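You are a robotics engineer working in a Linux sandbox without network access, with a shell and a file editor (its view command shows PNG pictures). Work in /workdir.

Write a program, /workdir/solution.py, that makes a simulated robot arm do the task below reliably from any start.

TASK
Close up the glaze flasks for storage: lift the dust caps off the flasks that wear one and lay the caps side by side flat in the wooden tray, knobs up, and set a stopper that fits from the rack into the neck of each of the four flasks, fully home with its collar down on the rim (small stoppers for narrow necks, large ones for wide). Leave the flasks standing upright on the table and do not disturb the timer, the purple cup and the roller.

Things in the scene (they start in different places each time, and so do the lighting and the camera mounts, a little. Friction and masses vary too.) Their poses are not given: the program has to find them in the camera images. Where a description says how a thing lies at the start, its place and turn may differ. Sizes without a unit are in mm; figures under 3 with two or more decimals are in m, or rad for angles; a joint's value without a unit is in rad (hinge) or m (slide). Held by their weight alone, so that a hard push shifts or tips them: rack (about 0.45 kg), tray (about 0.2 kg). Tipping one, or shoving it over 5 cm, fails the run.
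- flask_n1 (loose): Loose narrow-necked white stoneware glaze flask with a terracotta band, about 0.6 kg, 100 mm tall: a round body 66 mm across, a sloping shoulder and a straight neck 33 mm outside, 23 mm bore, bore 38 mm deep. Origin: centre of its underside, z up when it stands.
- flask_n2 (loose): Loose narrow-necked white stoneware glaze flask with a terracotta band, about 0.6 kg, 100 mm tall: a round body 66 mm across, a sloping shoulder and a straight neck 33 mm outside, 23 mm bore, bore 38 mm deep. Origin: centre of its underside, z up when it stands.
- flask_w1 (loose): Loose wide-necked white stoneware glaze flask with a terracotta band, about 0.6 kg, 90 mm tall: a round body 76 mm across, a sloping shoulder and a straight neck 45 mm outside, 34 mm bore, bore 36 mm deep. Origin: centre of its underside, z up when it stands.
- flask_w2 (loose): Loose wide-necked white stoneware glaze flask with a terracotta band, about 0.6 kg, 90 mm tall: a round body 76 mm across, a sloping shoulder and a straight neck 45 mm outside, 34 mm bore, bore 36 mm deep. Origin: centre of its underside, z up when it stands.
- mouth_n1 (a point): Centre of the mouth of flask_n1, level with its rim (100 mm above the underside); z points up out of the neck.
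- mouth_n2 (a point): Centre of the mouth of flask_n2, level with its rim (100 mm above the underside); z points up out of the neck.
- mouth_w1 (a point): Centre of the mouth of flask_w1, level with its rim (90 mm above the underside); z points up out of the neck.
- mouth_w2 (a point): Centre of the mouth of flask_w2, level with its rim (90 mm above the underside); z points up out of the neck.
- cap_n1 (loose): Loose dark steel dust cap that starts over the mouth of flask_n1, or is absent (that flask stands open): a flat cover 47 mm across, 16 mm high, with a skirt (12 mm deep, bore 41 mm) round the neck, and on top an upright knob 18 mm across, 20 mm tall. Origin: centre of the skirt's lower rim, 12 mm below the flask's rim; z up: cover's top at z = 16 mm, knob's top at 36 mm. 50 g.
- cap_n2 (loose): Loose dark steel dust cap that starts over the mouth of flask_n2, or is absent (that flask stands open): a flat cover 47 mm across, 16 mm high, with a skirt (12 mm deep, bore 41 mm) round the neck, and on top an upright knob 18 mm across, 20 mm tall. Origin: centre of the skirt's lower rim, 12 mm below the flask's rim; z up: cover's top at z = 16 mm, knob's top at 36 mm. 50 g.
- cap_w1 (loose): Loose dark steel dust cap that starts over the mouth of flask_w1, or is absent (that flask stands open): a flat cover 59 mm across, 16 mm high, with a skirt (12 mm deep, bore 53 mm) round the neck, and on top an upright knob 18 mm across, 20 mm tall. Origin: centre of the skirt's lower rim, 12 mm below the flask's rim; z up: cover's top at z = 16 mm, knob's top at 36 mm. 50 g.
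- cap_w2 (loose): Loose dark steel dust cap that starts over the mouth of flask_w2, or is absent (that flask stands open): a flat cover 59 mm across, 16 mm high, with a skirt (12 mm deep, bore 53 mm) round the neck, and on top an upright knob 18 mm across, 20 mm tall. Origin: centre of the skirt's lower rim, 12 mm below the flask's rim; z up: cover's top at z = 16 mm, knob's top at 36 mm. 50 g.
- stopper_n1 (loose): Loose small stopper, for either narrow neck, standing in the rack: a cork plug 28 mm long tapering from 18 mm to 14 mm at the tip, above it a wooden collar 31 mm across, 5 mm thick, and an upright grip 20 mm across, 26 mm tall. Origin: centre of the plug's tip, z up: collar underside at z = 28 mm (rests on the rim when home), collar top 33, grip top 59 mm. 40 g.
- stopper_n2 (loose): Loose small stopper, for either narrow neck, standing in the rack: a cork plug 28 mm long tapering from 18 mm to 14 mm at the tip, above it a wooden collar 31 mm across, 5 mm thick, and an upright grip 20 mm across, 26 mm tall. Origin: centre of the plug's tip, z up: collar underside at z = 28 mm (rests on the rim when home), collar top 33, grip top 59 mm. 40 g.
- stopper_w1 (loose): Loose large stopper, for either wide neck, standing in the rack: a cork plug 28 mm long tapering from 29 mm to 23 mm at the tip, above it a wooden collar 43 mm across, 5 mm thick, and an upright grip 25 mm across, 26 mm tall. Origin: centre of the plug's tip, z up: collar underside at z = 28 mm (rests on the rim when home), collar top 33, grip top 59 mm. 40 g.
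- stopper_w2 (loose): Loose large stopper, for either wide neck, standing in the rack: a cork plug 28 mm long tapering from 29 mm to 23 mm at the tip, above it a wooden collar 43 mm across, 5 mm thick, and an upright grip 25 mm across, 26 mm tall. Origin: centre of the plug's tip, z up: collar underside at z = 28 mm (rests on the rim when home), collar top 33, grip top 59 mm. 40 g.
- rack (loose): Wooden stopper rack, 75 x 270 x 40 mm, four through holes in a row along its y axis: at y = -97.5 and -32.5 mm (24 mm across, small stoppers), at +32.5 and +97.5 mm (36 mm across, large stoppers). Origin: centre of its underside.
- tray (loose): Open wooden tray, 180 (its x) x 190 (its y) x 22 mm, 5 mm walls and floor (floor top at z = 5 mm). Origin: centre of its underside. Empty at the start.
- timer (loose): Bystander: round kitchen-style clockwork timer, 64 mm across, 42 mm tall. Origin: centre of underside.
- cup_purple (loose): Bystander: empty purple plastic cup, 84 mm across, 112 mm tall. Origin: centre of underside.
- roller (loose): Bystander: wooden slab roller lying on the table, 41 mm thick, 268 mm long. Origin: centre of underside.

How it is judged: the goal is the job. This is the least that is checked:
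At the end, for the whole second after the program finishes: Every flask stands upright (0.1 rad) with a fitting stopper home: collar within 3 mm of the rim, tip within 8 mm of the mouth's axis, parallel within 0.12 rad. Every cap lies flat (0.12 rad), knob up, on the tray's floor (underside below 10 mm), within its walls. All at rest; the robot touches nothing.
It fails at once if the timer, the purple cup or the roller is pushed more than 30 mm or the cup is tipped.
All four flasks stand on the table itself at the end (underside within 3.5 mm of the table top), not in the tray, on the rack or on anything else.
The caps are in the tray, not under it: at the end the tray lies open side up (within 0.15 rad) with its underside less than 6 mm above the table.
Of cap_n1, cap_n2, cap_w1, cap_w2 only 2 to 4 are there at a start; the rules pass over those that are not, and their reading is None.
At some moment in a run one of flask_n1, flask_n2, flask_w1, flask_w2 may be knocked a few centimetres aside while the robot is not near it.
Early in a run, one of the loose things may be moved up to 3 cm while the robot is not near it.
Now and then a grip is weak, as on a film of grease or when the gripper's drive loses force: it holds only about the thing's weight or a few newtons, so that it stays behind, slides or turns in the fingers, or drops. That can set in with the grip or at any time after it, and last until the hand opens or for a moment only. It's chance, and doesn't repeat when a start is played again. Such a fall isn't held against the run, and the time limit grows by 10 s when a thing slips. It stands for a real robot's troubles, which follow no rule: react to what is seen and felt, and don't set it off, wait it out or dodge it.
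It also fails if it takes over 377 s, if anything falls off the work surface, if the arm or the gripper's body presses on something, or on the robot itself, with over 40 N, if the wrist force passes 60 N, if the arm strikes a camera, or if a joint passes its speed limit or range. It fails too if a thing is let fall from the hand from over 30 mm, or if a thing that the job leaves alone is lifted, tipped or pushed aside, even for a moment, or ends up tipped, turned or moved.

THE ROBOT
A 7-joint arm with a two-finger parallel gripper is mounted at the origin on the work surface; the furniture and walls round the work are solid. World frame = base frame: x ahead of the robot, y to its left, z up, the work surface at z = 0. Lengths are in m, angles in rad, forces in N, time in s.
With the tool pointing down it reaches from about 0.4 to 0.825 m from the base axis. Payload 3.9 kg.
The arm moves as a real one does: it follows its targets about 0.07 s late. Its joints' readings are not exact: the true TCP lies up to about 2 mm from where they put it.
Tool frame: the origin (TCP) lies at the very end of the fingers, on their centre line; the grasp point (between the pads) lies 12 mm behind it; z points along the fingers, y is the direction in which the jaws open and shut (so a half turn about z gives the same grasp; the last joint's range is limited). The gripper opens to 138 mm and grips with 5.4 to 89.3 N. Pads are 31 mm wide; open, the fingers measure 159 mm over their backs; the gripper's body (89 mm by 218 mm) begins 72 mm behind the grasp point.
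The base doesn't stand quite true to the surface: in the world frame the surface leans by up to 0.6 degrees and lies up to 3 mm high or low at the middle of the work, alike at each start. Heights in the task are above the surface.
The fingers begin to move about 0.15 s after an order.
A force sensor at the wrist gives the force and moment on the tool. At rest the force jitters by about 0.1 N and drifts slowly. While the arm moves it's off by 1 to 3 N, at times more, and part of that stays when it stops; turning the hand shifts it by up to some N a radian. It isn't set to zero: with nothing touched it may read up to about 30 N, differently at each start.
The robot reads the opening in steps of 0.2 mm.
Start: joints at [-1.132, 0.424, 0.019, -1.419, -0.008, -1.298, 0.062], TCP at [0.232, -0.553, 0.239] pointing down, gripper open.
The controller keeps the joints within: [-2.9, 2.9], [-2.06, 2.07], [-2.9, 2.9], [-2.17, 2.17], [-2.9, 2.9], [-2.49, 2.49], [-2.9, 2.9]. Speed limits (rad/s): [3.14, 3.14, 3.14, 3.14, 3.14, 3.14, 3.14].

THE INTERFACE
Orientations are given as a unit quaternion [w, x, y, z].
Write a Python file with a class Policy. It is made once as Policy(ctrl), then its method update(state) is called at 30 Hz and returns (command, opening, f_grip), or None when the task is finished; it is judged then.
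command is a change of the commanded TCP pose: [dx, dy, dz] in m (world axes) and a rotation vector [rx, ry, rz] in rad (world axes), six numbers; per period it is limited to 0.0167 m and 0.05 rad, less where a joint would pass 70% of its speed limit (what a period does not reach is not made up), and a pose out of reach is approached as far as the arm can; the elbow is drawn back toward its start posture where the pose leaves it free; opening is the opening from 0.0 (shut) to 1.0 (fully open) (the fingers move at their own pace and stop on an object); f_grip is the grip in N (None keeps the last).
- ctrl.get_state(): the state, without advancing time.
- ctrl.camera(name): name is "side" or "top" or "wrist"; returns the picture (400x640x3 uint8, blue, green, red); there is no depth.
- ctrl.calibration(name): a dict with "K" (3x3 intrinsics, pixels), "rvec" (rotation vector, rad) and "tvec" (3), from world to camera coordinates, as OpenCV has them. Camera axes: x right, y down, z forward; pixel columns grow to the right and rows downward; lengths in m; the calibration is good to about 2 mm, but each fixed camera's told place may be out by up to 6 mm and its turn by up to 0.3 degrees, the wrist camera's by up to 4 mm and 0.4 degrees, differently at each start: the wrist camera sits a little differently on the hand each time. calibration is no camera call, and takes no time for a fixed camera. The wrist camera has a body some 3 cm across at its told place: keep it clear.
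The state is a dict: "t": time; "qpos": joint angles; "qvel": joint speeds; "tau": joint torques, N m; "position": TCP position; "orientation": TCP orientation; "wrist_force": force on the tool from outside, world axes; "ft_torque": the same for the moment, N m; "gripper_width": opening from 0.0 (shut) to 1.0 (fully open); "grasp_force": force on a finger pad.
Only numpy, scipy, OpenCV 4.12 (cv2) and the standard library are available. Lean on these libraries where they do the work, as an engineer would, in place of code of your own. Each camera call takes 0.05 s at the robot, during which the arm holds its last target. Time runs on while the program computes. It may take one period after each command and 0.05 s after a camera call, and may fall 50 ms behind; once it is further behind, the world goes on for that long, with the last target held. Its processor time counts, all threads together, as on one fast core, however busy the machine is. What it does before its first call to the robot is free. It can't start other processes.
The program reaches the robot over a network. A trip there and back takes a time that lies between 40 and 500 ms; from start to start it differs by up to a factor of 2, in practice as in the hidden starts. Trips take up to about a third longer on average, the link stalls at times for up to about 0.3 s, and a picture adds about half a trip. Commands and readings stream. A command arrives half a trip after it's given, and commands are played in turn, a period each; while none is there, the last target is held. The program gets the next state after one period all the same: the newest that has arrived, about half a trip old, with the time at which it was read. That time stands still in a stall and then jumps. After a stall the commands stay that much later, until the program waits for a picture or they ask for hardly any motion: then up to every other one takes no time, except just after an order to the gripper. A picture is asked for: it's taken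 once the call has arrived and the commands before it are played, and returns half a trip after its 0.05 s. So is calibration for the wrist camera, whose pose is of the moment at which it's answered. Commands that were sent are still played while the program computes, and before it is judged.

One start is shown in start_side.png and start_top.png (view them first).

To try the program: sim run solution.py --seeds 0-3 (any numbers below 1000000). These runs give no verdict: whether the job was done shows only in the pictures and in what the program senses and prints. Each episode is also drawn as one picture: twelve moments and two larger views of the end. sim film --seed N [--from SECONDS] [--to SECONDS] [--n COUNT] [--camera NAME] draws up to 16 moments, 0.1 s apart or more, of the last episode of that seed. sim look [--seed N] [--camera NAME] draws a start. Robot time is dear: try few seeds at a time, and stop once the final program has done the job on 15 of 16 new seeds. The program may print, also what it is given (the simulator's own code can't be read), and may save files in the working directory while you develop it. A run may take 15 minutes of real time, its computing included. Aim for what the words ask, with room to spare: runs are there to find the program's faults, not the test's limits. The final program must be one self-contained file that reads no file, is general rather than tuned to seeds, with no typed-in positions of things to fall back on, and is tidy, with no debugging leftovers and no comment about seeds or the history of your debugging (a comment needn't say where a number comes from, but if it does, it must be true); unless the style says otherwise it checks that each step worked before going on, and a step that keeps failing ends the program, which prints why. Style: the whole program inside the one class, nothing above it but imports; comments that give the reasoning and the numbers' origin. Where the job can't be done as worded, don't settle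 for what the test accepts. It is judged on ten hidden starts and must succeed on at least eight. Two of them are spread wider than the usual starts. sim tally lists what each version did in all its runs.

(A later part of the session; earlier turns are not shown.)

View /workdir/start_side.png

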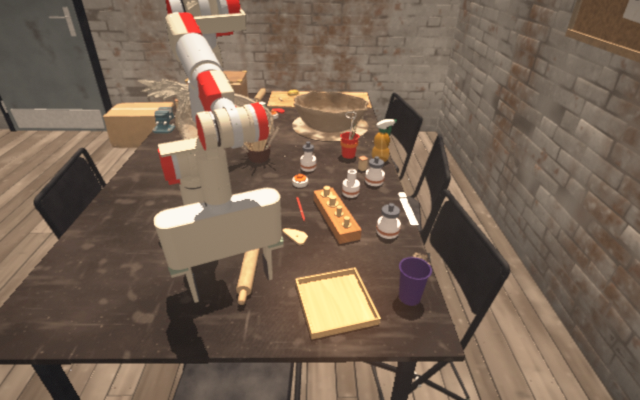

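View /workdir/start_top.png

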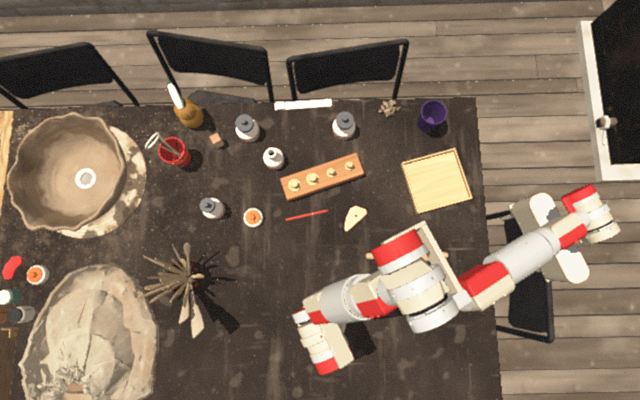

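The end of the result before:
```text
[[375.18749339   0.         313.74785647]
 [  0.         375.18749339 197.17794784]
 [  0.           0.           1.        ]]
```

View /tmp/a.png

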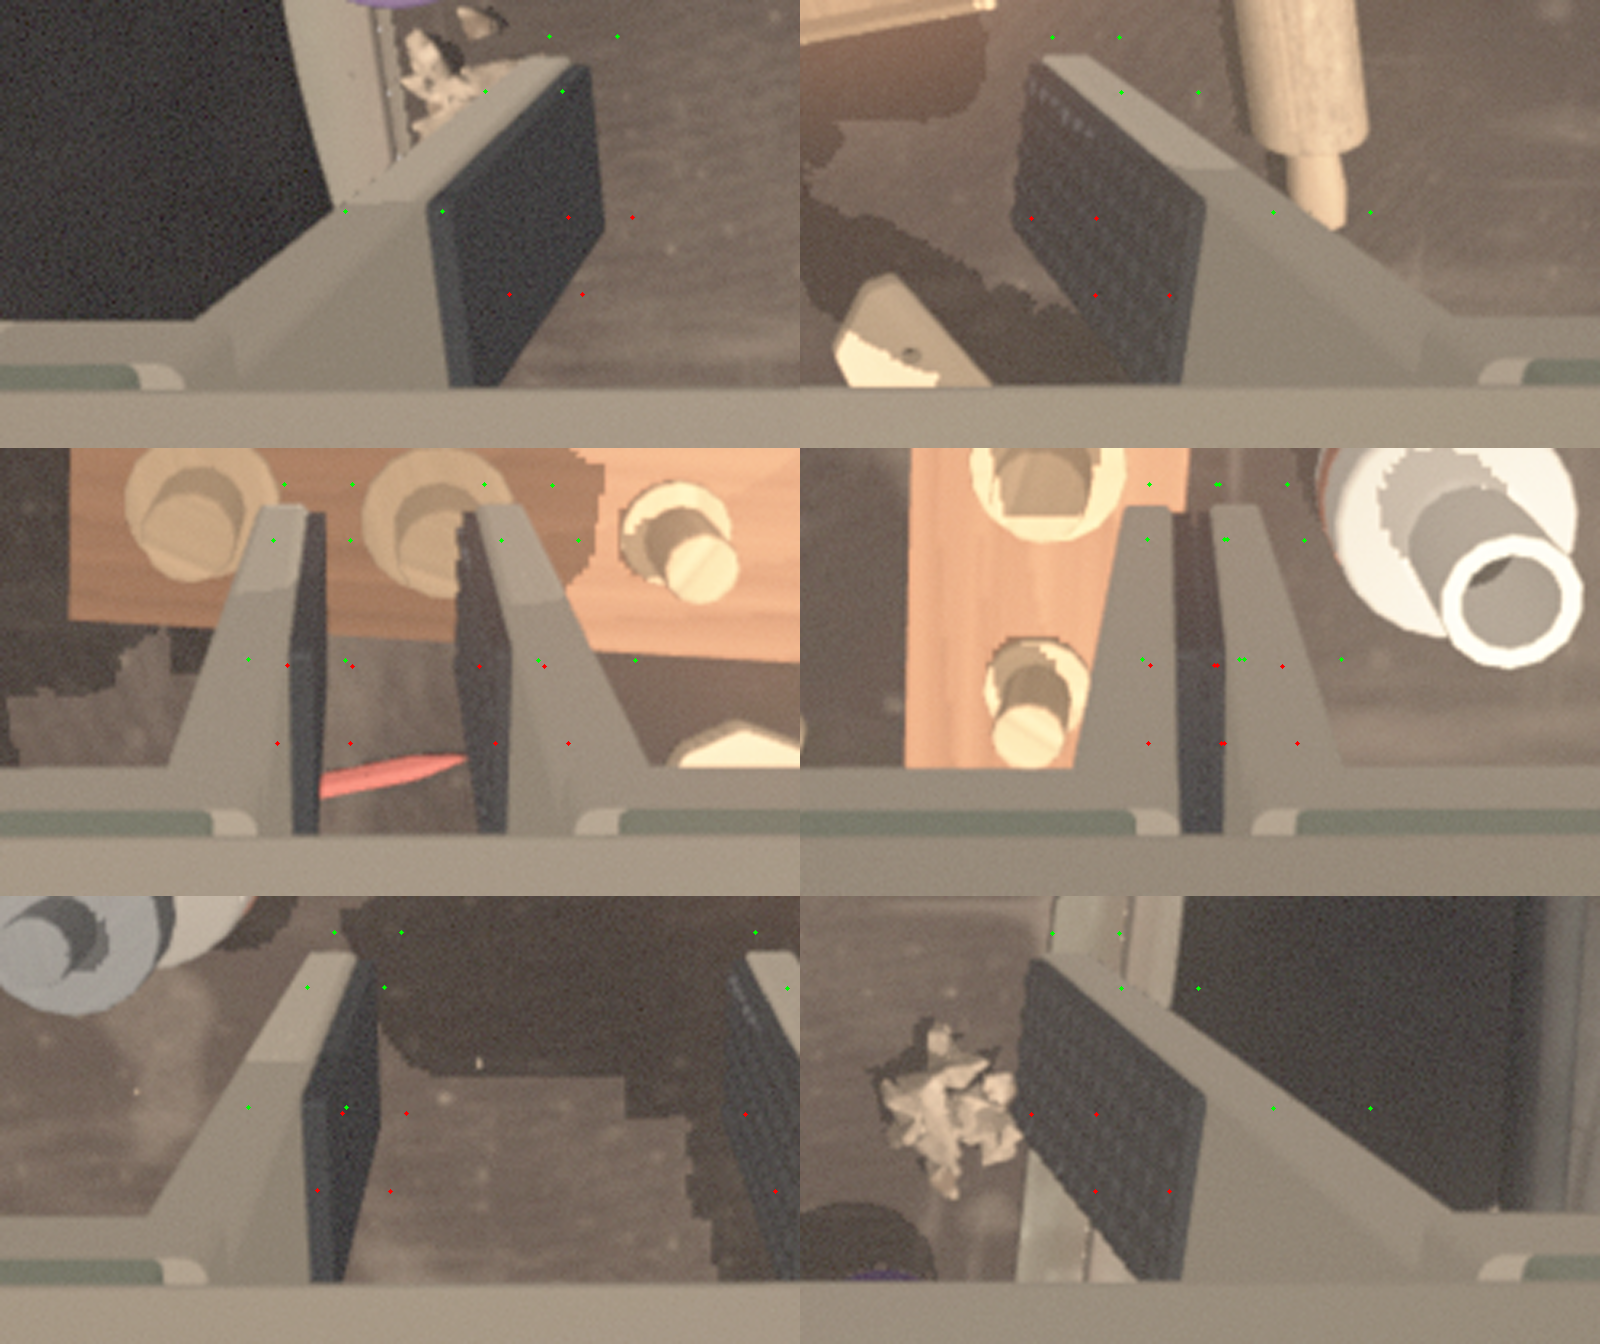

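```bash
cd /workdir; cat > dev/ba.py <<'E'
# offline: measure pad and flask geometry by bundle adjustment
import cv2,numpy as np,pickle,glob,sys
from scipy.spatial.transform import Rotation as R
from scipy.optimize import least_squares
np.set_printoptions(precision=3,suppress=True,linewidth=150)
rec,log=pickle.load(open(glob.glob('data/p1*')[0],'rb'))
V=[]
for n,im,c,st in rec[3:]:
    if n!='wrist': continue
    q=st['orientation']; Rt=R.from_quat(np.r_[q[1:],q[0]]).as_matrix();Rc=cv2.Rodrigues(np.array(c['rvec']))[0]; p=-Rc.T@np.ravel(c['tvec'])
    V.append((im.astype(np.float32),Rt,st['position']*1000,st['gripper_width']*138)); c0=Rt.T@(p-st['position'])*1000; R0=Rt.T@Rc.T; K=c['K']
def proj(x,Pt):
    C=(Pt-c0-x['c'])@(R.from_rotvec(x['r']/1000).as_matrix()@R0); u=C[:,:2]/C[:,2:]
    u=u*(1+x['k'][0]/100*(u**2).sum(1,keepdims=True))
    return u*K[0,0]+K[:2,2]
x0=dict(c=np.array([3.,3,0]),r=np.zeros(3),k=np.zeros(1),pad=np.array([3.,-58,-1]),
  f=np.array([700,-30,0,600,-30,0.]),sh=np.array([50.,50]),s=np.array([495,35,0,495,100,0.]))
keys=list(x0); 
def un(v):
    o={};i=0
    for k in keys: o[k]=v[i:i+len(x0[k])]; i+=len(x0[k])
    return o
def back(vi,u,z):
    im,Rt,p,w=V[vi]; d=Rt@R0@np.linalg.solve(K,[*u,1]); c=p+Rt@(c0+[3,3,0]); return c+d*(z-c[2])/d[2]
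x0['f'][:2]=back(5,(284,157),90)[:2]; x0['f'][3:5]=back(5,(430,155),100)[:2]
x0['s'][:2]=back(4,(407,121),45)[:2]; x0['s'][3:5]=back(4,(419,45),45)[:2]
a=np.linspace(0,2*np.pi,40,endpoint=False); circ=np.c_[np.cos(a),np.sin(a),0*a]; tc=np.c_[-np.sin(a),np.cos(a),0*a]
def pts(x,vi):
    im,Rt,p,w=V[vi]; P=[];T=[];G=[]
    def add(Pw,Tw,g): P.append((Pw-p)@Rt);T.append(Tw@Rt);G.extend([g]*len(Pw))
    for i,(rb,ro,ri,h) in enumerate(((38,22.5,17,90),(33,16.5,11.5,100))):
        o=x['f'][3*i:3*i+3]
        add(o+circ*ri+[0,0,h],tc,0);add(o+circ*ro+[0,0,h],tc,1);add(o+circ*rb+[0,0,x['sh'][i]],tc,2)
        o=x['s'][3*i:3*i+3]; add(o+circ*21.5+[0,0,45],tc,3);add(o+circ*12.5+[0,0,71],tc,4)
    t,zr,zt=x['pad']; l=np.linspace(.1,.9,12)[:,None]
    for s in (1,-1):
        for g,(A,B) in enumerate([((15.5,t,zt),(15.5,t,zr)),((15.5,t,zr),(5,t,zr)),((-15.5,0,zt),(-15.5,0,-25)),((-15.5,0,zt),(15.5,0,zt))]):
            A=np.array(A)+[0,w/2,0];B=np.array(B)+[0,w/2,0]
            if w<50 and g>1: continue
            P.append((A+(B-A)*l)*[1,s,1]);T.append(np.tile((B-A)*[1,s,1]/np.linalg.norm(B-A),(12,1)));G.extend([5+g]*12)
    return np.vstack(P),np.vstack(T),np.array(G)
v=np.concatenate([x0[k] for k in keys]); v0=v.copy()
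for rng in (6,5,4,3,2,2,1.5,1.5):
    x=un(v);M=[]
    for vi in range(len(V)):
        P,T,G=pts(x,vi);u=proj(x,P);t=proj(x,P+T*.1)-u;t/=np.linalg.norm(t,axis=1)[:,None];n=t[:,::-1]*[1,-1]
        s=np.arange(-rng-1,rng+1.01,.25);S=(u[:,None]+n[:,None]*s[:,None]).astype(np.float32)
        pr=cv2.remap(cv2.GaussianBlur(V[vi][0],None,.6),S[...,0],S[...,1],cv2.INTER_CUBIC)
        g=np.linalg.norm(pr[:,4:]-pr[:,:-4],axis=2)/(pr.mean((1,2))[:,None]+15);s=s[2:-2];j=g.argmax(1)
        ok=(j>0)&(j<len(s)-1)&(g.max(1)>.08)&(u[:,1]>3)&(u[:,0]>3)&(u[:,0]<636)&(u[:,1]<np.where(G>4,327,222))
        M.append((ok,u+n*s[j,None],n,G))
    def res(v,split=False):
        x=un(v);r=[((proj(x,pts(x,vi)[0])-e)*n).sum(1)[ok] for vi,(ok,e,n,G) in enumerate(M)]
        return r if split else np.concatenate(r+[(v-v0)*.02])
    v=least_squares(res,v,loss='cauchy',f_scale=.5).x
print(un(v))
r=np.concatenate(res(v,True));G=np.concatenate([m[3][m[0]] for m in M])
for g in range(9): print(g,(G==g).sum(),np.median(r[G==g]).round(2),np.median(abs(r[G==g])).round(2))
O=[]
for vi in (0,2,5,6,7,8):
    z=cv2.resize(V[vi][0].astype(np.uint8),None,fx=1.5,fy=1.5)
    for u in proj(un(v),pts(un(v),vi)[0]): cv2.circle(z,tuple(np.int32((u+.5)*1.5)),1,(0,255,0),-1)
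    O.append(z[:510])
cv2.imwrite('/tmp/a.png',np.vstack([np.hstack(O[i:i+2]) for i in (0,2,4)]))
E
python3 dev/ba.py
```

View /tmp/a.png

```text
{'c': array([  3.207,   4.154, 335.549]), 'r': array([ 2.043,  2.196, -4.632]), 'k': array([-1.11]), 'pad': array([  2.681, 284.86 , 333.969]), 'f': array([ 674.062,  -41.792, -336.304,  571.532,  -45.466, -336.031]), 'sh': array([39.828, 43.34 ]), 's': array([ 466.716,   35.635, -336.981,  461.795,  -29.371, -336.103])}
0 250 -0.25 0.47
1 229 -0.51 0.73
2 269 -0.45 0.67
3 257 -0.51 0.69
4 188 -0.21 0.92
5 240 -0.06 0.31
6 240 0.0 0.21
7 8 0.6 0.6
8 173 0.2 0.26
```

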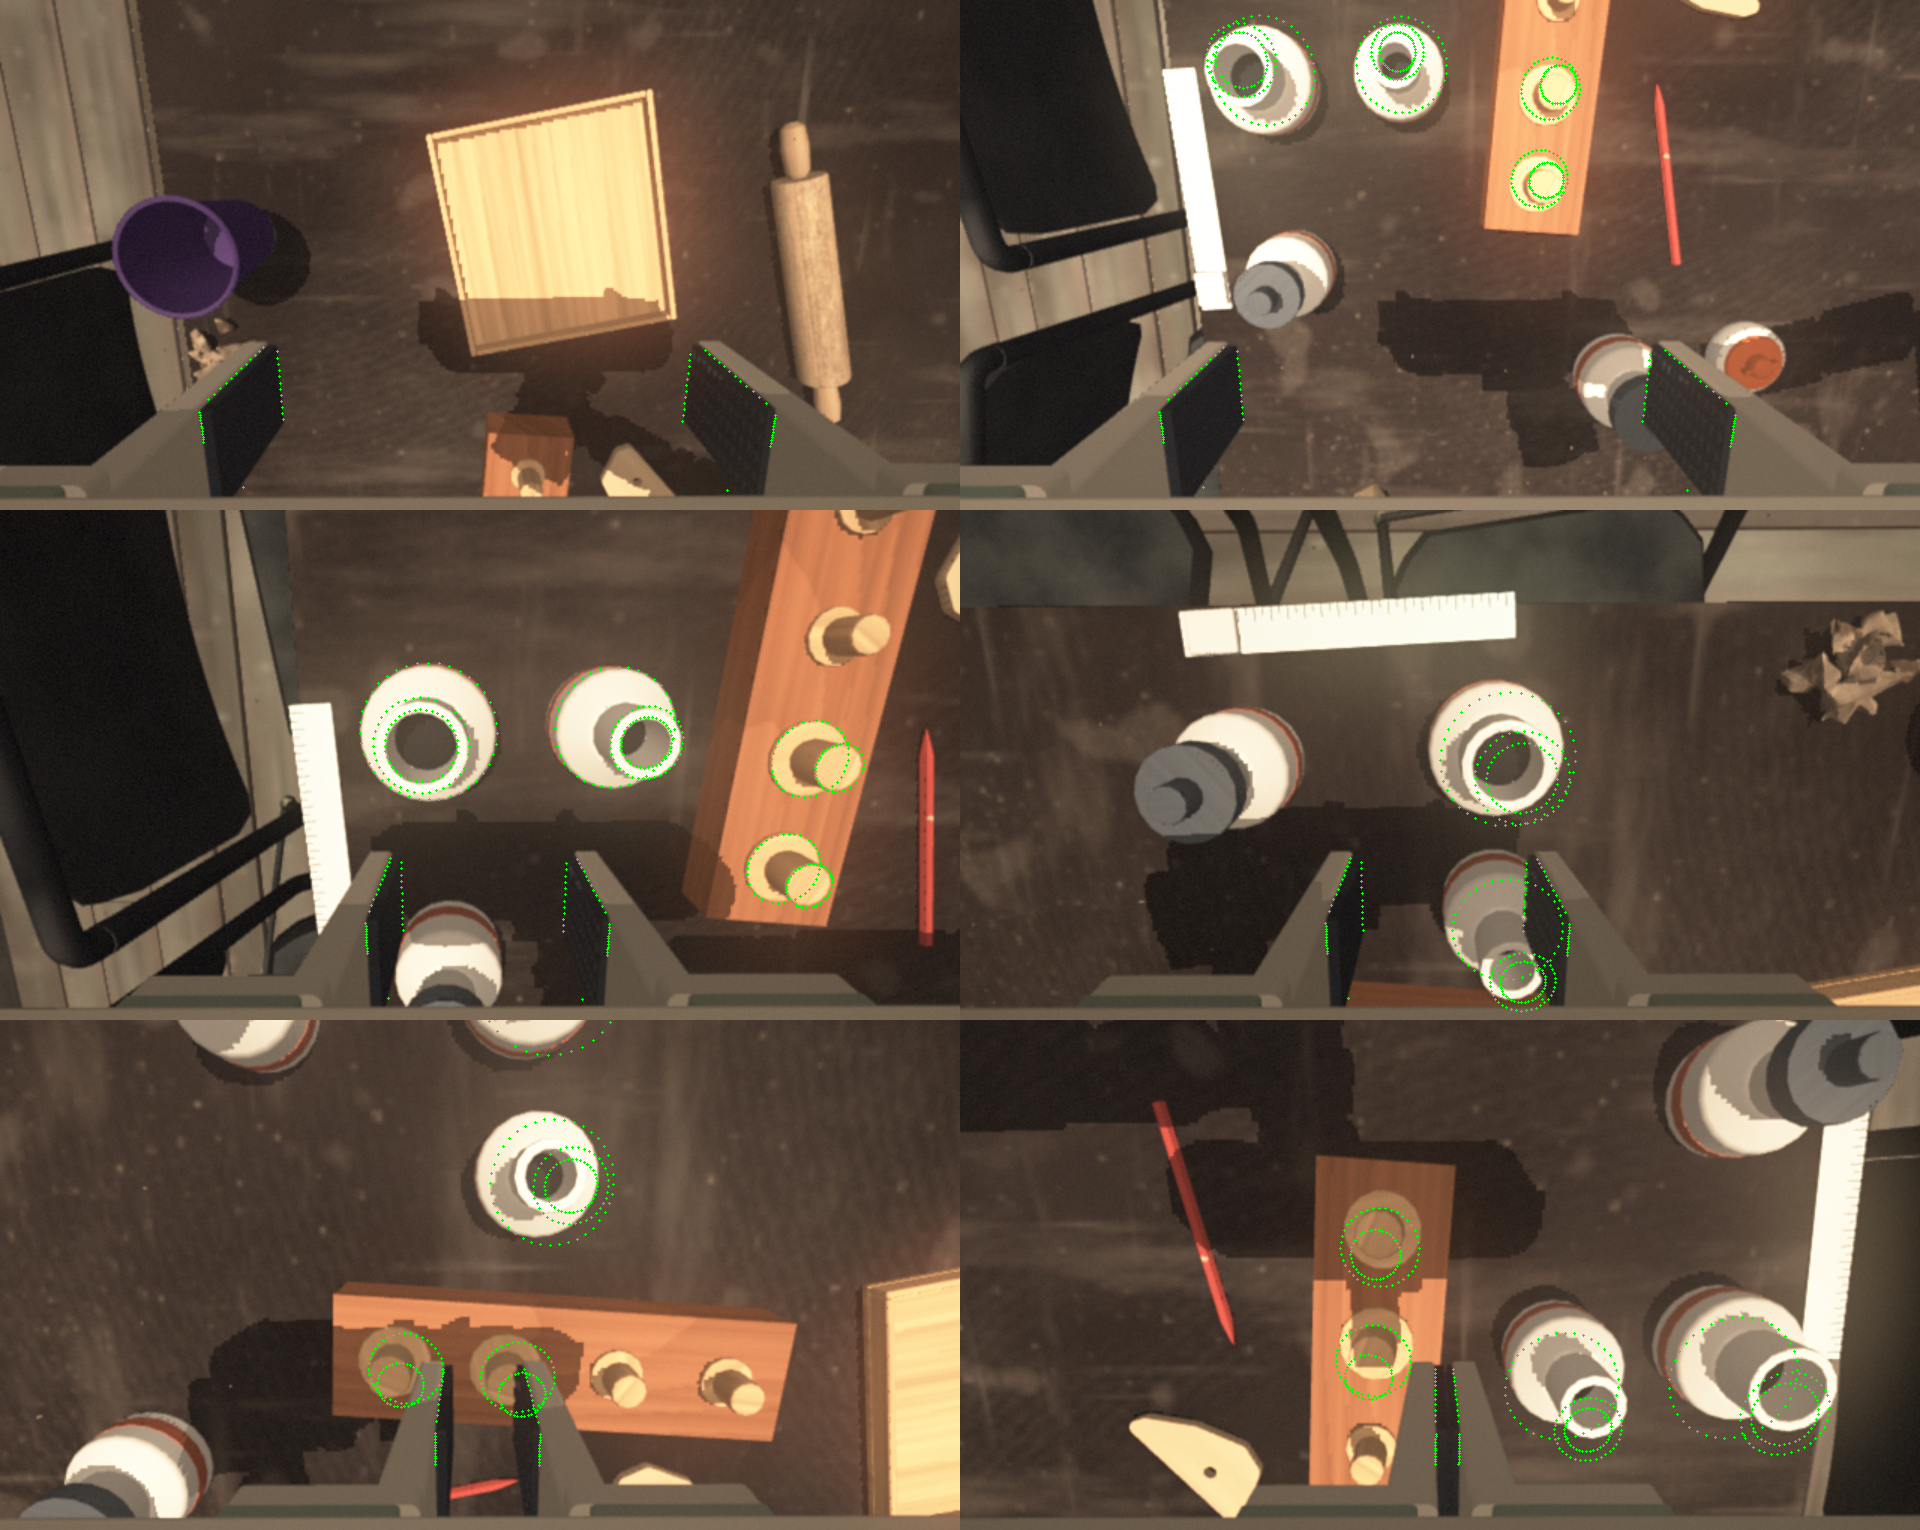

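```bash
cd /workdir; cat > /tmp/e.py <<'E'
import re
s=open('dev/ba.py').read()
s=s.replace("t,zr,zt=x['pad'];","t,zr,xf=x['pad'];zt=0;").replace("pad=np.array([3.,-58,-1])","pad=np.array([3.,-52,15.5])")
s=s.replace("((15.5,t,zt),(15.5,t,zr)),((15.5,t,zr),(5,t,zr)),((-15.5,0,zt),(-15.5,0,-25)),((-15.5,0,zt),(15.5,0,zt))","((xf,t,zt),(xf,t,zr)),((xf,t,zr),(5,t,zr)),((-xf,0,zt),(-xf,0,-15)),((-xf,0,zt),(xf,0,zt))")
s=s.replace("for rng in (6,5,4,3,2,2,1.5,1.5):","for it,rng in enumerate((6,5,4,4,3,3,2,2,1.5,1.5)):")
s=s.replace("        s=np.arange(-rng-1","""        if it<4:
            L=np.log(cv2.GaussianBlur(V[vi][0],None,1).mean(2)+15);gx=cv2.Sobel(L,5,1,0);gy=cv2.Sobel(L,5,0,1)
            D=np.mgrid[-14:15,-14:15].reshape(2,-1).T
            for o in range(2):
              for sl in (slice(200*o,200*o+120),slice(200*o+120,200*o+200)):
                U=np.int32(np.round(u[sl]+D[:,None]));X=U[...,0].clip(0,639);Y=U[...,1].clip(0,399)
                u[sl]+=D[np.minimum(abs(gx[Y,X]*n[sl,0]+gy[Y,X]*n[sl,1]),1).mean(1).argmax()]
        s=np.arange(-rng-1""")
s=s.replace("f_scale=.5","f_scale=3 if it<4 else .5")
s=s.replace("O=[]","""for vi,rr in enumerate(res(v,True)):
    ok,e,n,G=M[vi];idx=np.flatnonzero(ok);out=[]
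    for sl in ((0,120),(120,200),(200,320),(320,400)):
        m=(idx>=sl[0])&(idx<sl[1])
        if m.sum()>40: out.append(least_squares(lambda d:rr[m]-n[idx[m]]@d,[0,0],loss='cauchy',f_scale=.5).x.round(1))
    print(vi,*out)
O=[]""")
open('dev/ba.py','w').write(s)
E
python3 /tmp/e.py; python3 dev/ba.py
```

View /tmp/a.png

```text
{'c': array([-0.903,  4.326, -0.254]), 'r': array([-2.926, 19.903,  8.344]), 'k': array([-0.29]), 'pad': array([  2.714, -49.471,  13.958]), 'f': array([677.725, -38.856,  -7.576, 572.511, -42.143,  -3.627]), 'sh': array([33.304, 48.756]), 's': array([467.295,  39.666,  -7.729, 461.452, -26.321,  -5.439])}
0 233 -0.02 0.49
1 193 -0.03 0.73
2 241 -0.06 0.74
3 260 -0.26 0.46
4 202 -0.01 0.7
5 240 0.26 0.26
6 240 0.01 0.01
7 185 0.01 0.24
8 168 0.26 0.28
0
1
2 [ 0.2 -0.2] [0.1 0.2] [ 0.5 -0.2] [ 0.5 -0.2]
3
4
5 [-1.8  0.1] [-0.3  0.2] [-0.5 -0.2]
6 [ 1.6 -0.1]
7
8
9 [0.1 1. ] [-0.1  0. ] [ 0.5 -1.6] [0.1 0. ]
```

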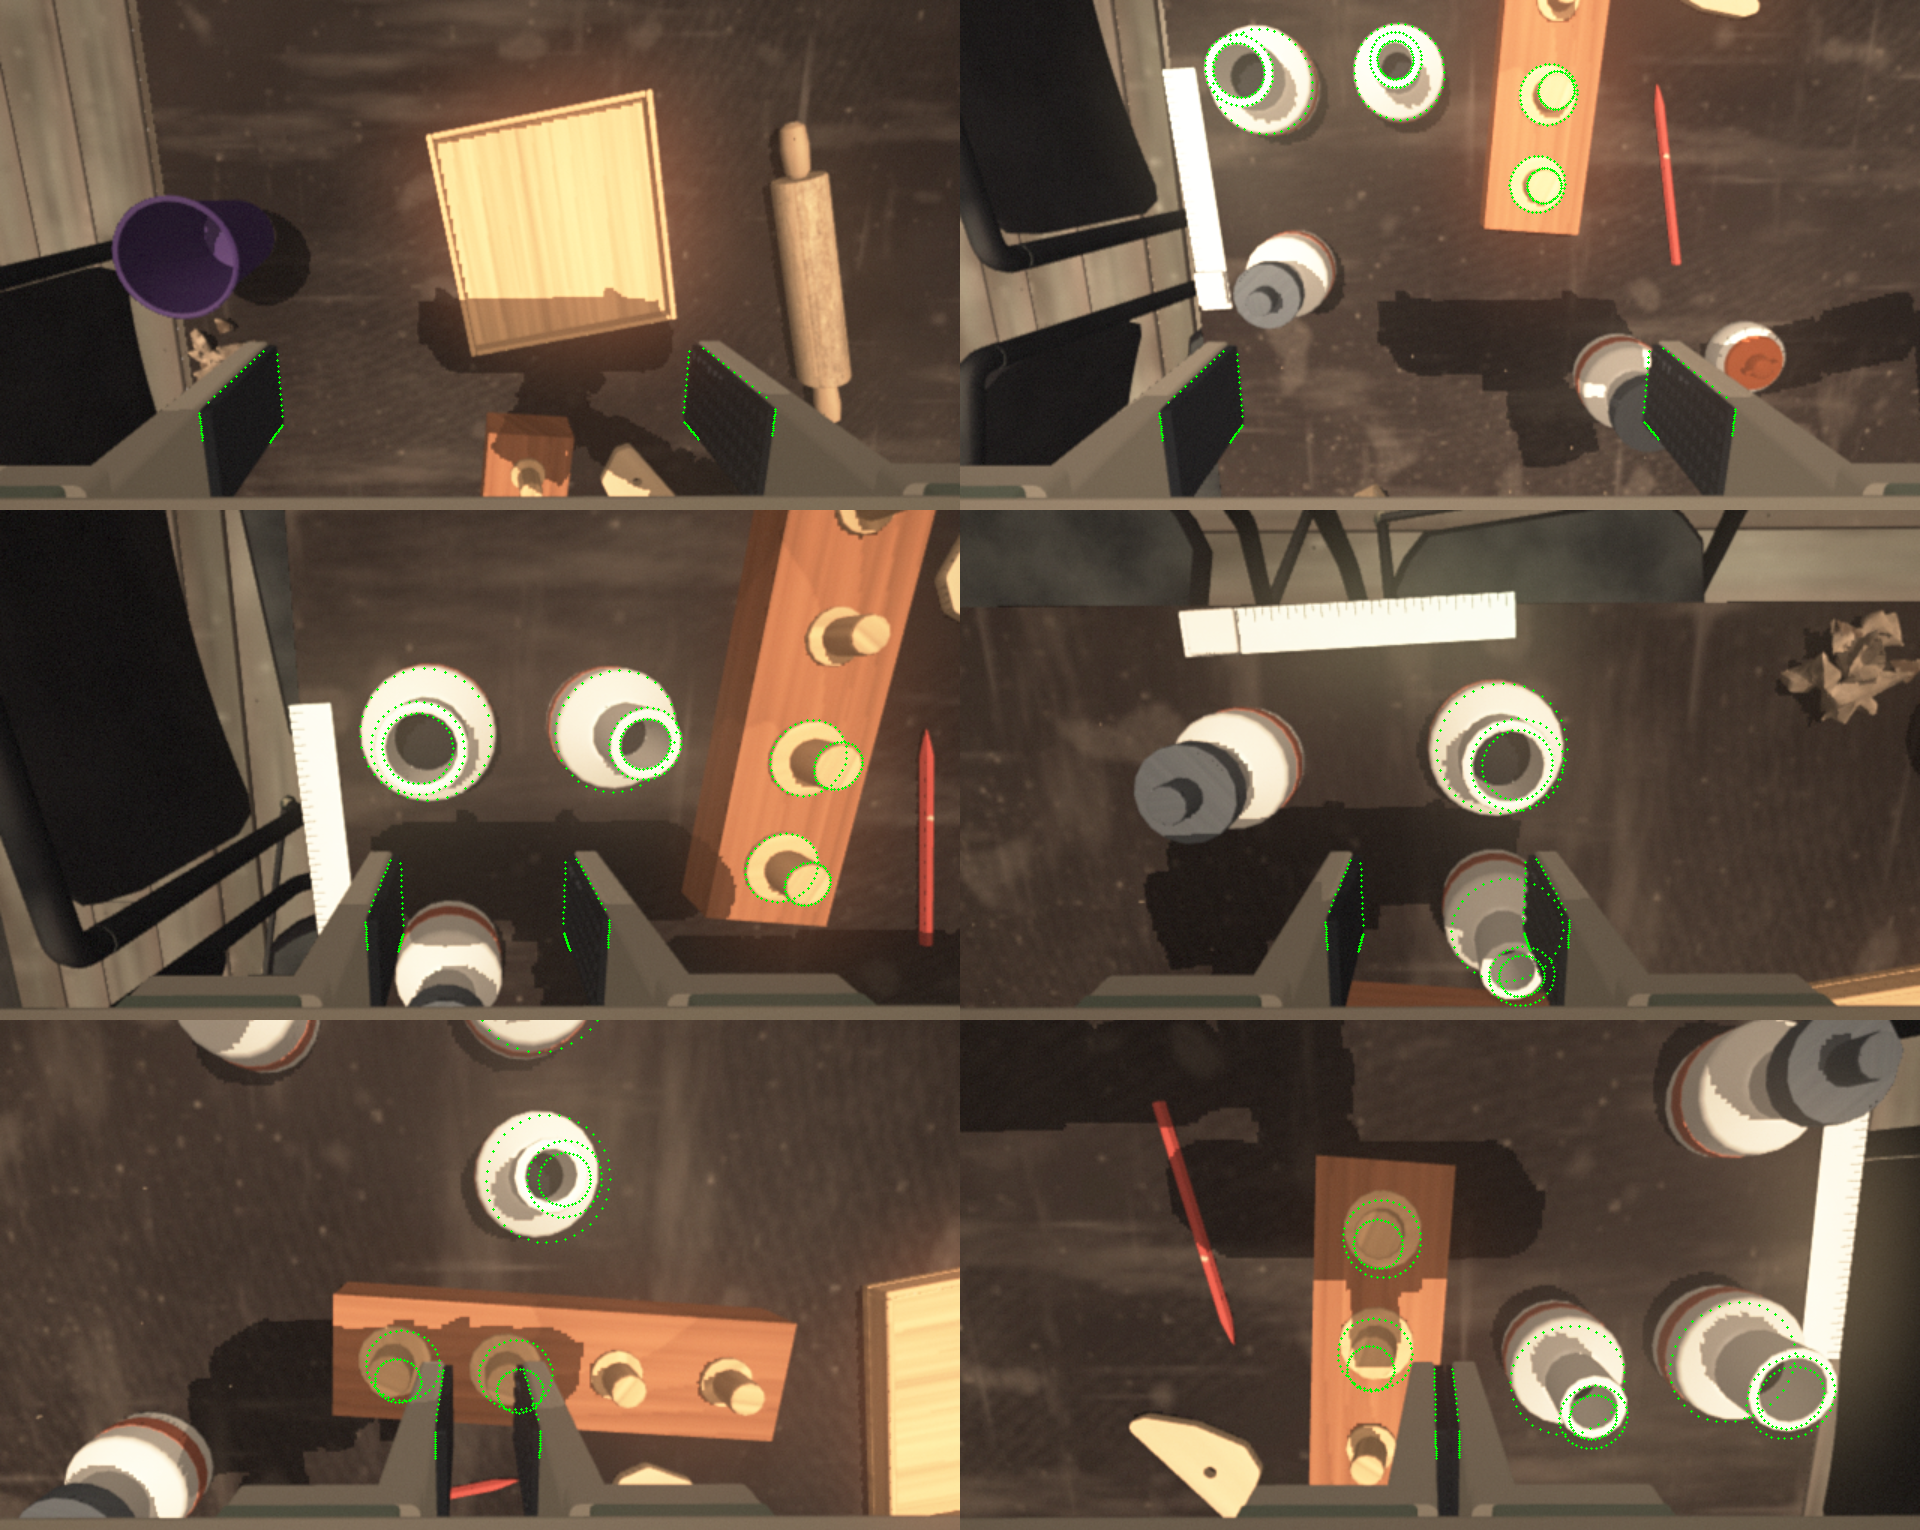

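```bash
cd /workdir; cat > dev/p2.py <<'E'
import numpy as np, cv2, pickle, time
from scipy.spatial.transform import Rotation as R
class Policy:
    def __init__(s,ctrl):
        s.c=ctrl
        np.set_printoptions(precision=4,suppress=True,linewidth=150)
        s.st=ctrl.get_state(); s.p=s.st['position'].copy(); s.R=s.rot(s.st); s.o=1.; s.g=s.run(); s.rec=[]; s.log=[]; s.cal=ctrl.calibration('wrist'); s.st0=ctrl.get_state(); s.tag=0
    def rot(s,st):
        q=st['orientation']; return R.from_quat(np.r_[q[1:],q[0]])
    def down(s,yaw): return R.from_euler('z',yaw)*R.from_euler('x',np.pi)
    def move(s,p,Rg,v=.25,w8=50):
        s.tag+=1
        p=np.array(p); d=p-s.p; w=(Rg*s.R.inv()).as_rotvec(); L=np.linalg.norm(d)
        n=int(30*max(1.9*L/v,1.9*np.linalg.norm(w)/1.3,np.sqrt(5.8*L/.6),.3))
        u=np.linspace(0,1,n+1); u=np.diff(u**3*(10-15*u+6*u*u))
        for k in u: yield np.r_[d*k,w*k]
        for k in range(w8): yield np.zeros(6)
        print(s.tag,round(s.st['t'],2),(s.st['position']-p)*1000,(s.rot(s.st)*Rg.inv()).as_rotvec()*1000,s.st['wrist_force'],s.st['gripper_width']*138,s.st['grasp_force'])
        s.p=s.st['position'].copy(); s.R=s.rot(s.st)
    def snap(s):
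        im=s.c.camera('wrist'); st=s.c.get_state(); s.rec.append(('wrist',im,s.cal,st))
    def run(s):
        Y=-np.pi/2
        for p,y,o in [((.55,.05,.27),Y,1),((.6,0,.17),Y,1),((.55,0.05,.17),Y,.4),((.57,0,.17),0,.4),((.46,0,.17),0,.4),((.55,-.07,.17),-Y,.6),((.465,.09,.12),Y,.35)]:
            s.o=o
            yield from s.move(p,s.down(y),.35); s.snap()
        D=s.down(Y)
        yield from s.move((.465,.037,.09),D); s.snap()
        yield from s.move((.465,.037,.049),D,.08); s.snap()
        s.o=0
        yield from s.move(s.p,D); s.snap(); p=s.p.copy()
        yield from s.move(p+[0,0,.12],D); s.snap()
        yield from s.move(p+[0,0,.04],D)
        yield from s.move(p+[0,0,.002],D,.08); s.snap()
        for z in (0,-.001,-.002,-.003): yield from s.move(p+[0,0,z],D,.08,25)
        s.snap()
        s.o=.35
        yield from s.move(s.p,D)
        yield from s.move(p+[0,0,.05],D); s.snap()
        pickle.dump((s.rec,s.log,s.st0),open('data/p2.pkl','wb'))
    def update(s,st):
        s.st=st
        c=next(s.g,None)
        if c is None: return None
        s.log.append((st,c,s.o,s.tag))
        return c,s.o,15.
E
sim run dev/p2.py --seeds 1
python3 -c "
import cv2,numpy as np,pickle
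np.set_printoptions(precision=1,suppress=True,linewidth=200)
rec,log,st0=pickle.load(open('data/p2.pkl','rb'))
I=[r[1] for r in rec[6:]]
cv2.imwrite('/tmp/a.png',np.vstack([np.hstack(I[i:i+2]) for i in (0,2,4,6)]))
for tag in (1,2,3,4,8,9,11,13):
  L=[l for l in log if l[3]==tag]; e=L[-1][0]['position']; print(tag,len(L))
  print(np.array([(l[0]['position']-e)*1000 for l in L[-51::3]]).T)
L=[l for l in log if l[3] in (10,18)]
print(np.array([(l[0]['gripper_width']*138,l[0]['grasp_force']) for l in L[::2]]).T)
"
```

View /tmp/a.png

```text
seed 1: ran (59.55 s)
  peaks (forces smoothed over 0.04 s; joint_speed as a share of its limit): {'wrist_N': 6.22, 'joint_speed': 0.7}
  printed:
    1 5.45 [-1.0995 -3.107   3.8056] [-5.5575  6.9913 -1.6203] [ 0.6289 -9.5129 -4.3168] 137.89467945922368 0.0
    2 8.67 [-1.2035  0.0826 -0.9142] [-0.1863  2.347   0.3632] [ 0.4973 -9.4294 -4.2409] 137.89467945922368 0.0
    3 11.64 [ 0.0756 -0.2301  0.7296] [ 0.0056 -1.4332 -0.2521] [ 1.0352 -9.6208 -4.2394] 55.15787178368948 0.0
    4 16.03 [1.1457 0.0467 0.1849] [ 0.8888  0.0364 -0.2868] [ 1.6557 -7.4089 -4.3865] 55.15787178368948 0.0
    5 19.28 [-1.4337 -0.0291 -0.6028] [-0.1751  1.9154  0.1571] [ 2.544  -7.583  -4.4869] 55.15787178368948 0.0
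    6 23.67 [1.4092 0.1214 0.6039] [1.8316 0.082  0.0438] [-0.0072 -6.1643 -4.0748] 82.73680767553424 0.0
    7 30.43 [ 3.4563 -9.2404  0.7039] [  -4.7197    1.3075 -120.0071] [ 0.7666 -9.3291 -4.2813] 48.32206716092455 0.0
    8 33.2 [-13.9286  15.905   18.5642] [ -4.6676  17.1383 -20.8997] [ 0.8572 -9.4804 -4.0524] 48.32206716092455 0.0
    9 36.8 [-11.7243  30.0539  37.7111] [-11.5315  39.9972 -29.4029] [ 0.6128 -9.5906 -4.014 ] 48.32206716092455 0.0
    10 39.22 [ 1.9225  5.0599 12.4644] [ -2.9774  15.7518 -15.9629] [ 0.7944 -9.1917 -4.045 ] 0.4714348015699956 0.0
    11 42.43 [-0.586   2.8978 -0.0447] [ 0.3624 -0.0758  6.6191] [ 0.7758 -9.492  -4.0996] 0.4714348015699956 0.0
    12 45.41 [ 0.0392 -0.0758 -0.0237] [ 0.0167 -0.0244 -0.2202] [ 0.903  -9.3746 -4.2167] 0.4714348015699956 0.0
    13 47.99 [-0.427   2.7631  4.2343] [-1.4915  4.269  -3.1786] [ 0.8755 -9.6476 -4.0901] 0.4714348015699956 0.0
    14 49.56 [-0.3627  3.2546  4.9173] [-1.1522  6.0729 -4.2248] [ 0.9288 -9.7351 -3.8653] 0.4714348015699956 0.0
    15 50.65 [-0.3039  3.5013  5.4209] [-1.5599  6.553  -4.2569] [ 0.8839 -9.6582 -3.6724] 0.4714348015699956 0.0
    16 51.83 [-0.1807  3.7807  5.9534] [-1.7111  6.8774 -4.726 ] [ 0.8212 -9.67   -3.8439] 0.4714348015699956 0.0
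    17 52.96 [-0.1437  4.1097  6.3989] [-1.9073  7.4321 -5.2415] [ 0.8202 -9.52   -3.9477] 0.4714348015699956 0.0
    18 55.39 [0.2576 1.4058 2.3784] [-0.3102  2.9463 -1.8016] [ 0.4532 -9.2935 -4.4076] 48.32206716092455 0.0
    19 57.67 [ 0.0845 -0.3094  0.2716] [ 0.06   -0.6532 -0.7725] [ 0.9393 -9.3643 -4.2438] 48.32206716092455 0.0
seed 1 drawn, picture: /workdir/pics/film_3_1.png
1 run
1 160
[[-5.2 -2.5 -0.9 -0.2  0.   0.   0.  -0.  -0.  -0.  -0.  -0.  -0.  -0.  -0.  -0.  -0. ]
 [-3.3 -1.5 -0.9 -1.2 -1.1 -0.9 -0.6 -0.4 -0.2 -0.1 -0.1 -0.  -0.  -0.  -0.  -0.  -0. ]
 [ 0.1 -0.  -0.1 -0.   0.  -0.   0.   0.  -0.   0.   0.   0.   0.  -0.  -0.  -0.   0. ]]
2 82
[[-10.9  -3.3   0.    1.2   2.1   1.9   1.7   1.5   1.3   1.1   0.9   0.8   0.7   0.6   0.5   0.3   0.2]
 [ 13.9   5.8  -3.4  -6.8  -1.9   2.4   5.7   3.6   0.8  -1.4  -4.1  -3.6  -1.6  -1.   -0.4  -0.    0. ]
 [ 32.1  17.1   6.8   2.7   1.2   1.4   1.4   1.3   1.    0.8   0.6   0.5   0.4   0.4   0.3   0.1   0. ]]
3 74
[[ 28.4  19.3   6.8   1.1   0.5   1.    1.1   1.    1.    1.    0.8   0.6   0.5   0.5   0.4   0.2   0.2]
 [-24.8 -18.5  -5.7   5.8   2.5   0.1  -1.9  -3.1  -3.8  -2.3  -1.1  -0.5  -0.2  -0.    0.    0.1   0. ]
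 [ -1.4  -0.6   0.1   0.6   0.4   0.5   0.5   0.4   0.5   0.5   0.5   0.5   0.6   0.6   0.6   0.6   0.5]]
4 118
[[-1.2 -0.9 -0.6 -0.2  0.   0.   0.  -0.   0.1  0.2  0.4  0.3  0.2 -0.  -0.  -0.  -0. ]
 [ 1.2 -1.7 -2.7 -2.3 -2.  -1.1 -0.8 -0.   0.8  2.2  3.3  3.3  2.9  1.5  0.8  0.1 -0. ]
 [-0.1 -0.1 -0.1 -0.   0.   0.   0.  -0.  -0.  -0.1 -0.1 -0.  -0.  -0.  -0.   0.  -0. ]]
8 71
[[14.6  6.9  2.1  0.3 -0.4 -0.5 -0.5 -0.4 -0.4 -0.4 -0.3 -0.3 -0.2 -0.2 -0.1 -0.1 -0.1]
 [10.5 13.6  7.   0.6  2.3  3.7  4.4  4.5  4.3  3.9  3.6  3.2  2.5  2.2  1.5  0.9  0.4]
 [-1.1 -4.2 -2.8 -2.  -1.9 -1.3 -0.8 -0.2 -0.1 -0.  -0.   0.   0.   0.   0.   0.   0. ]]
9 95
[[-0.4 -0.2 -0.1 -0.   0.  -0.  -0.   0.  -0.  -0.   0.   0.   0.   0.   0.   0.  -0. ]
 [-1.7 -0.6 -0.3 -0.  -0.   0.  -0.   0.   0.   0.  -0.  -0.  -0.   0.  -0.   0.   0. ]
 [ 3.6  1.4  0.6  0.1  0.   0.   0.   0.   0.   0.   0.   0.   0.  -0.   0.   0.   0. ]]
11 82
[[  0.6   0.6   0.4   0.2   0.1   0.1   0.    0.    0.    0.    0.   -0.    0.    0.    0.   -0.    0. ]
 [ -1.9  -1.8  -1.3  -0.8  -0.5  -0.4  -0.2  -0.1  -0.1  -0.1  -0.   -0.   -0.   -0.   -0.   -0.   -0. ]
 [-36.9 -18.2  -7.3  -1.   -0.   -0.   -0.1  -0.   -0.   -0.   -0.   -0.   -0.    0.   -0.   -0.   -0. ]]
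13 77
[[ 0.5 -0.4 -0.2  0.1  0.1  0.2  0.   0.   0.  -0.   0.   0.   0.   0.   0.   0.   0. ]
 [-3.  -2.3 -2.  -0.9 -0.6 -0.3 -0.2 -0.1 -0.1 -0.   0.   0.   0.   0.   0.  -0.   0. ]
 [10.6  4.5  2.9  0.9  0.4  0.2  0.   0.  -0.  -0.   0.   0.   0.   0.   0.   0.   0. ]]
[[48.3 48.3 48.3 48.3 48.3 48.3 48.3 37.2 23.1  7.1  1.7  0.5  0.5  0.5  0.5  0.5  0.5  0.5  0.5  0.5  0.5  0.5  0.5  0.5  0.5  0.5  0.5  0.5  0.5  0.5  0.5  0.5  0.5  0.5  0.5  0.5  0.5 17.4 34.4
  44.8 47.4 48.1 48.3 48.3 48.3 48.3 48.3 48.3 48.3 48.3 48.3 48.3 48.3 48.3 48.3 48.3 48.3 48.3 48.3]
 [ 0.   0.   0.   0.   0.   0.   0.   0.   0.   0.   0.   0.   0.   0.   0.   0.   0.   0.   0.   0.   0.   0.   0.   0.   0.   0.   0.   0.   0.   0.   0.   0.   0.   0.   0.   0.   0.   0.   0.
   0.   0.   0.   0.   0.   0.   0.   0.   0.   0.   0.   0.   0.   0.   0.   0.   0.   0.   0.   0. ]]
```

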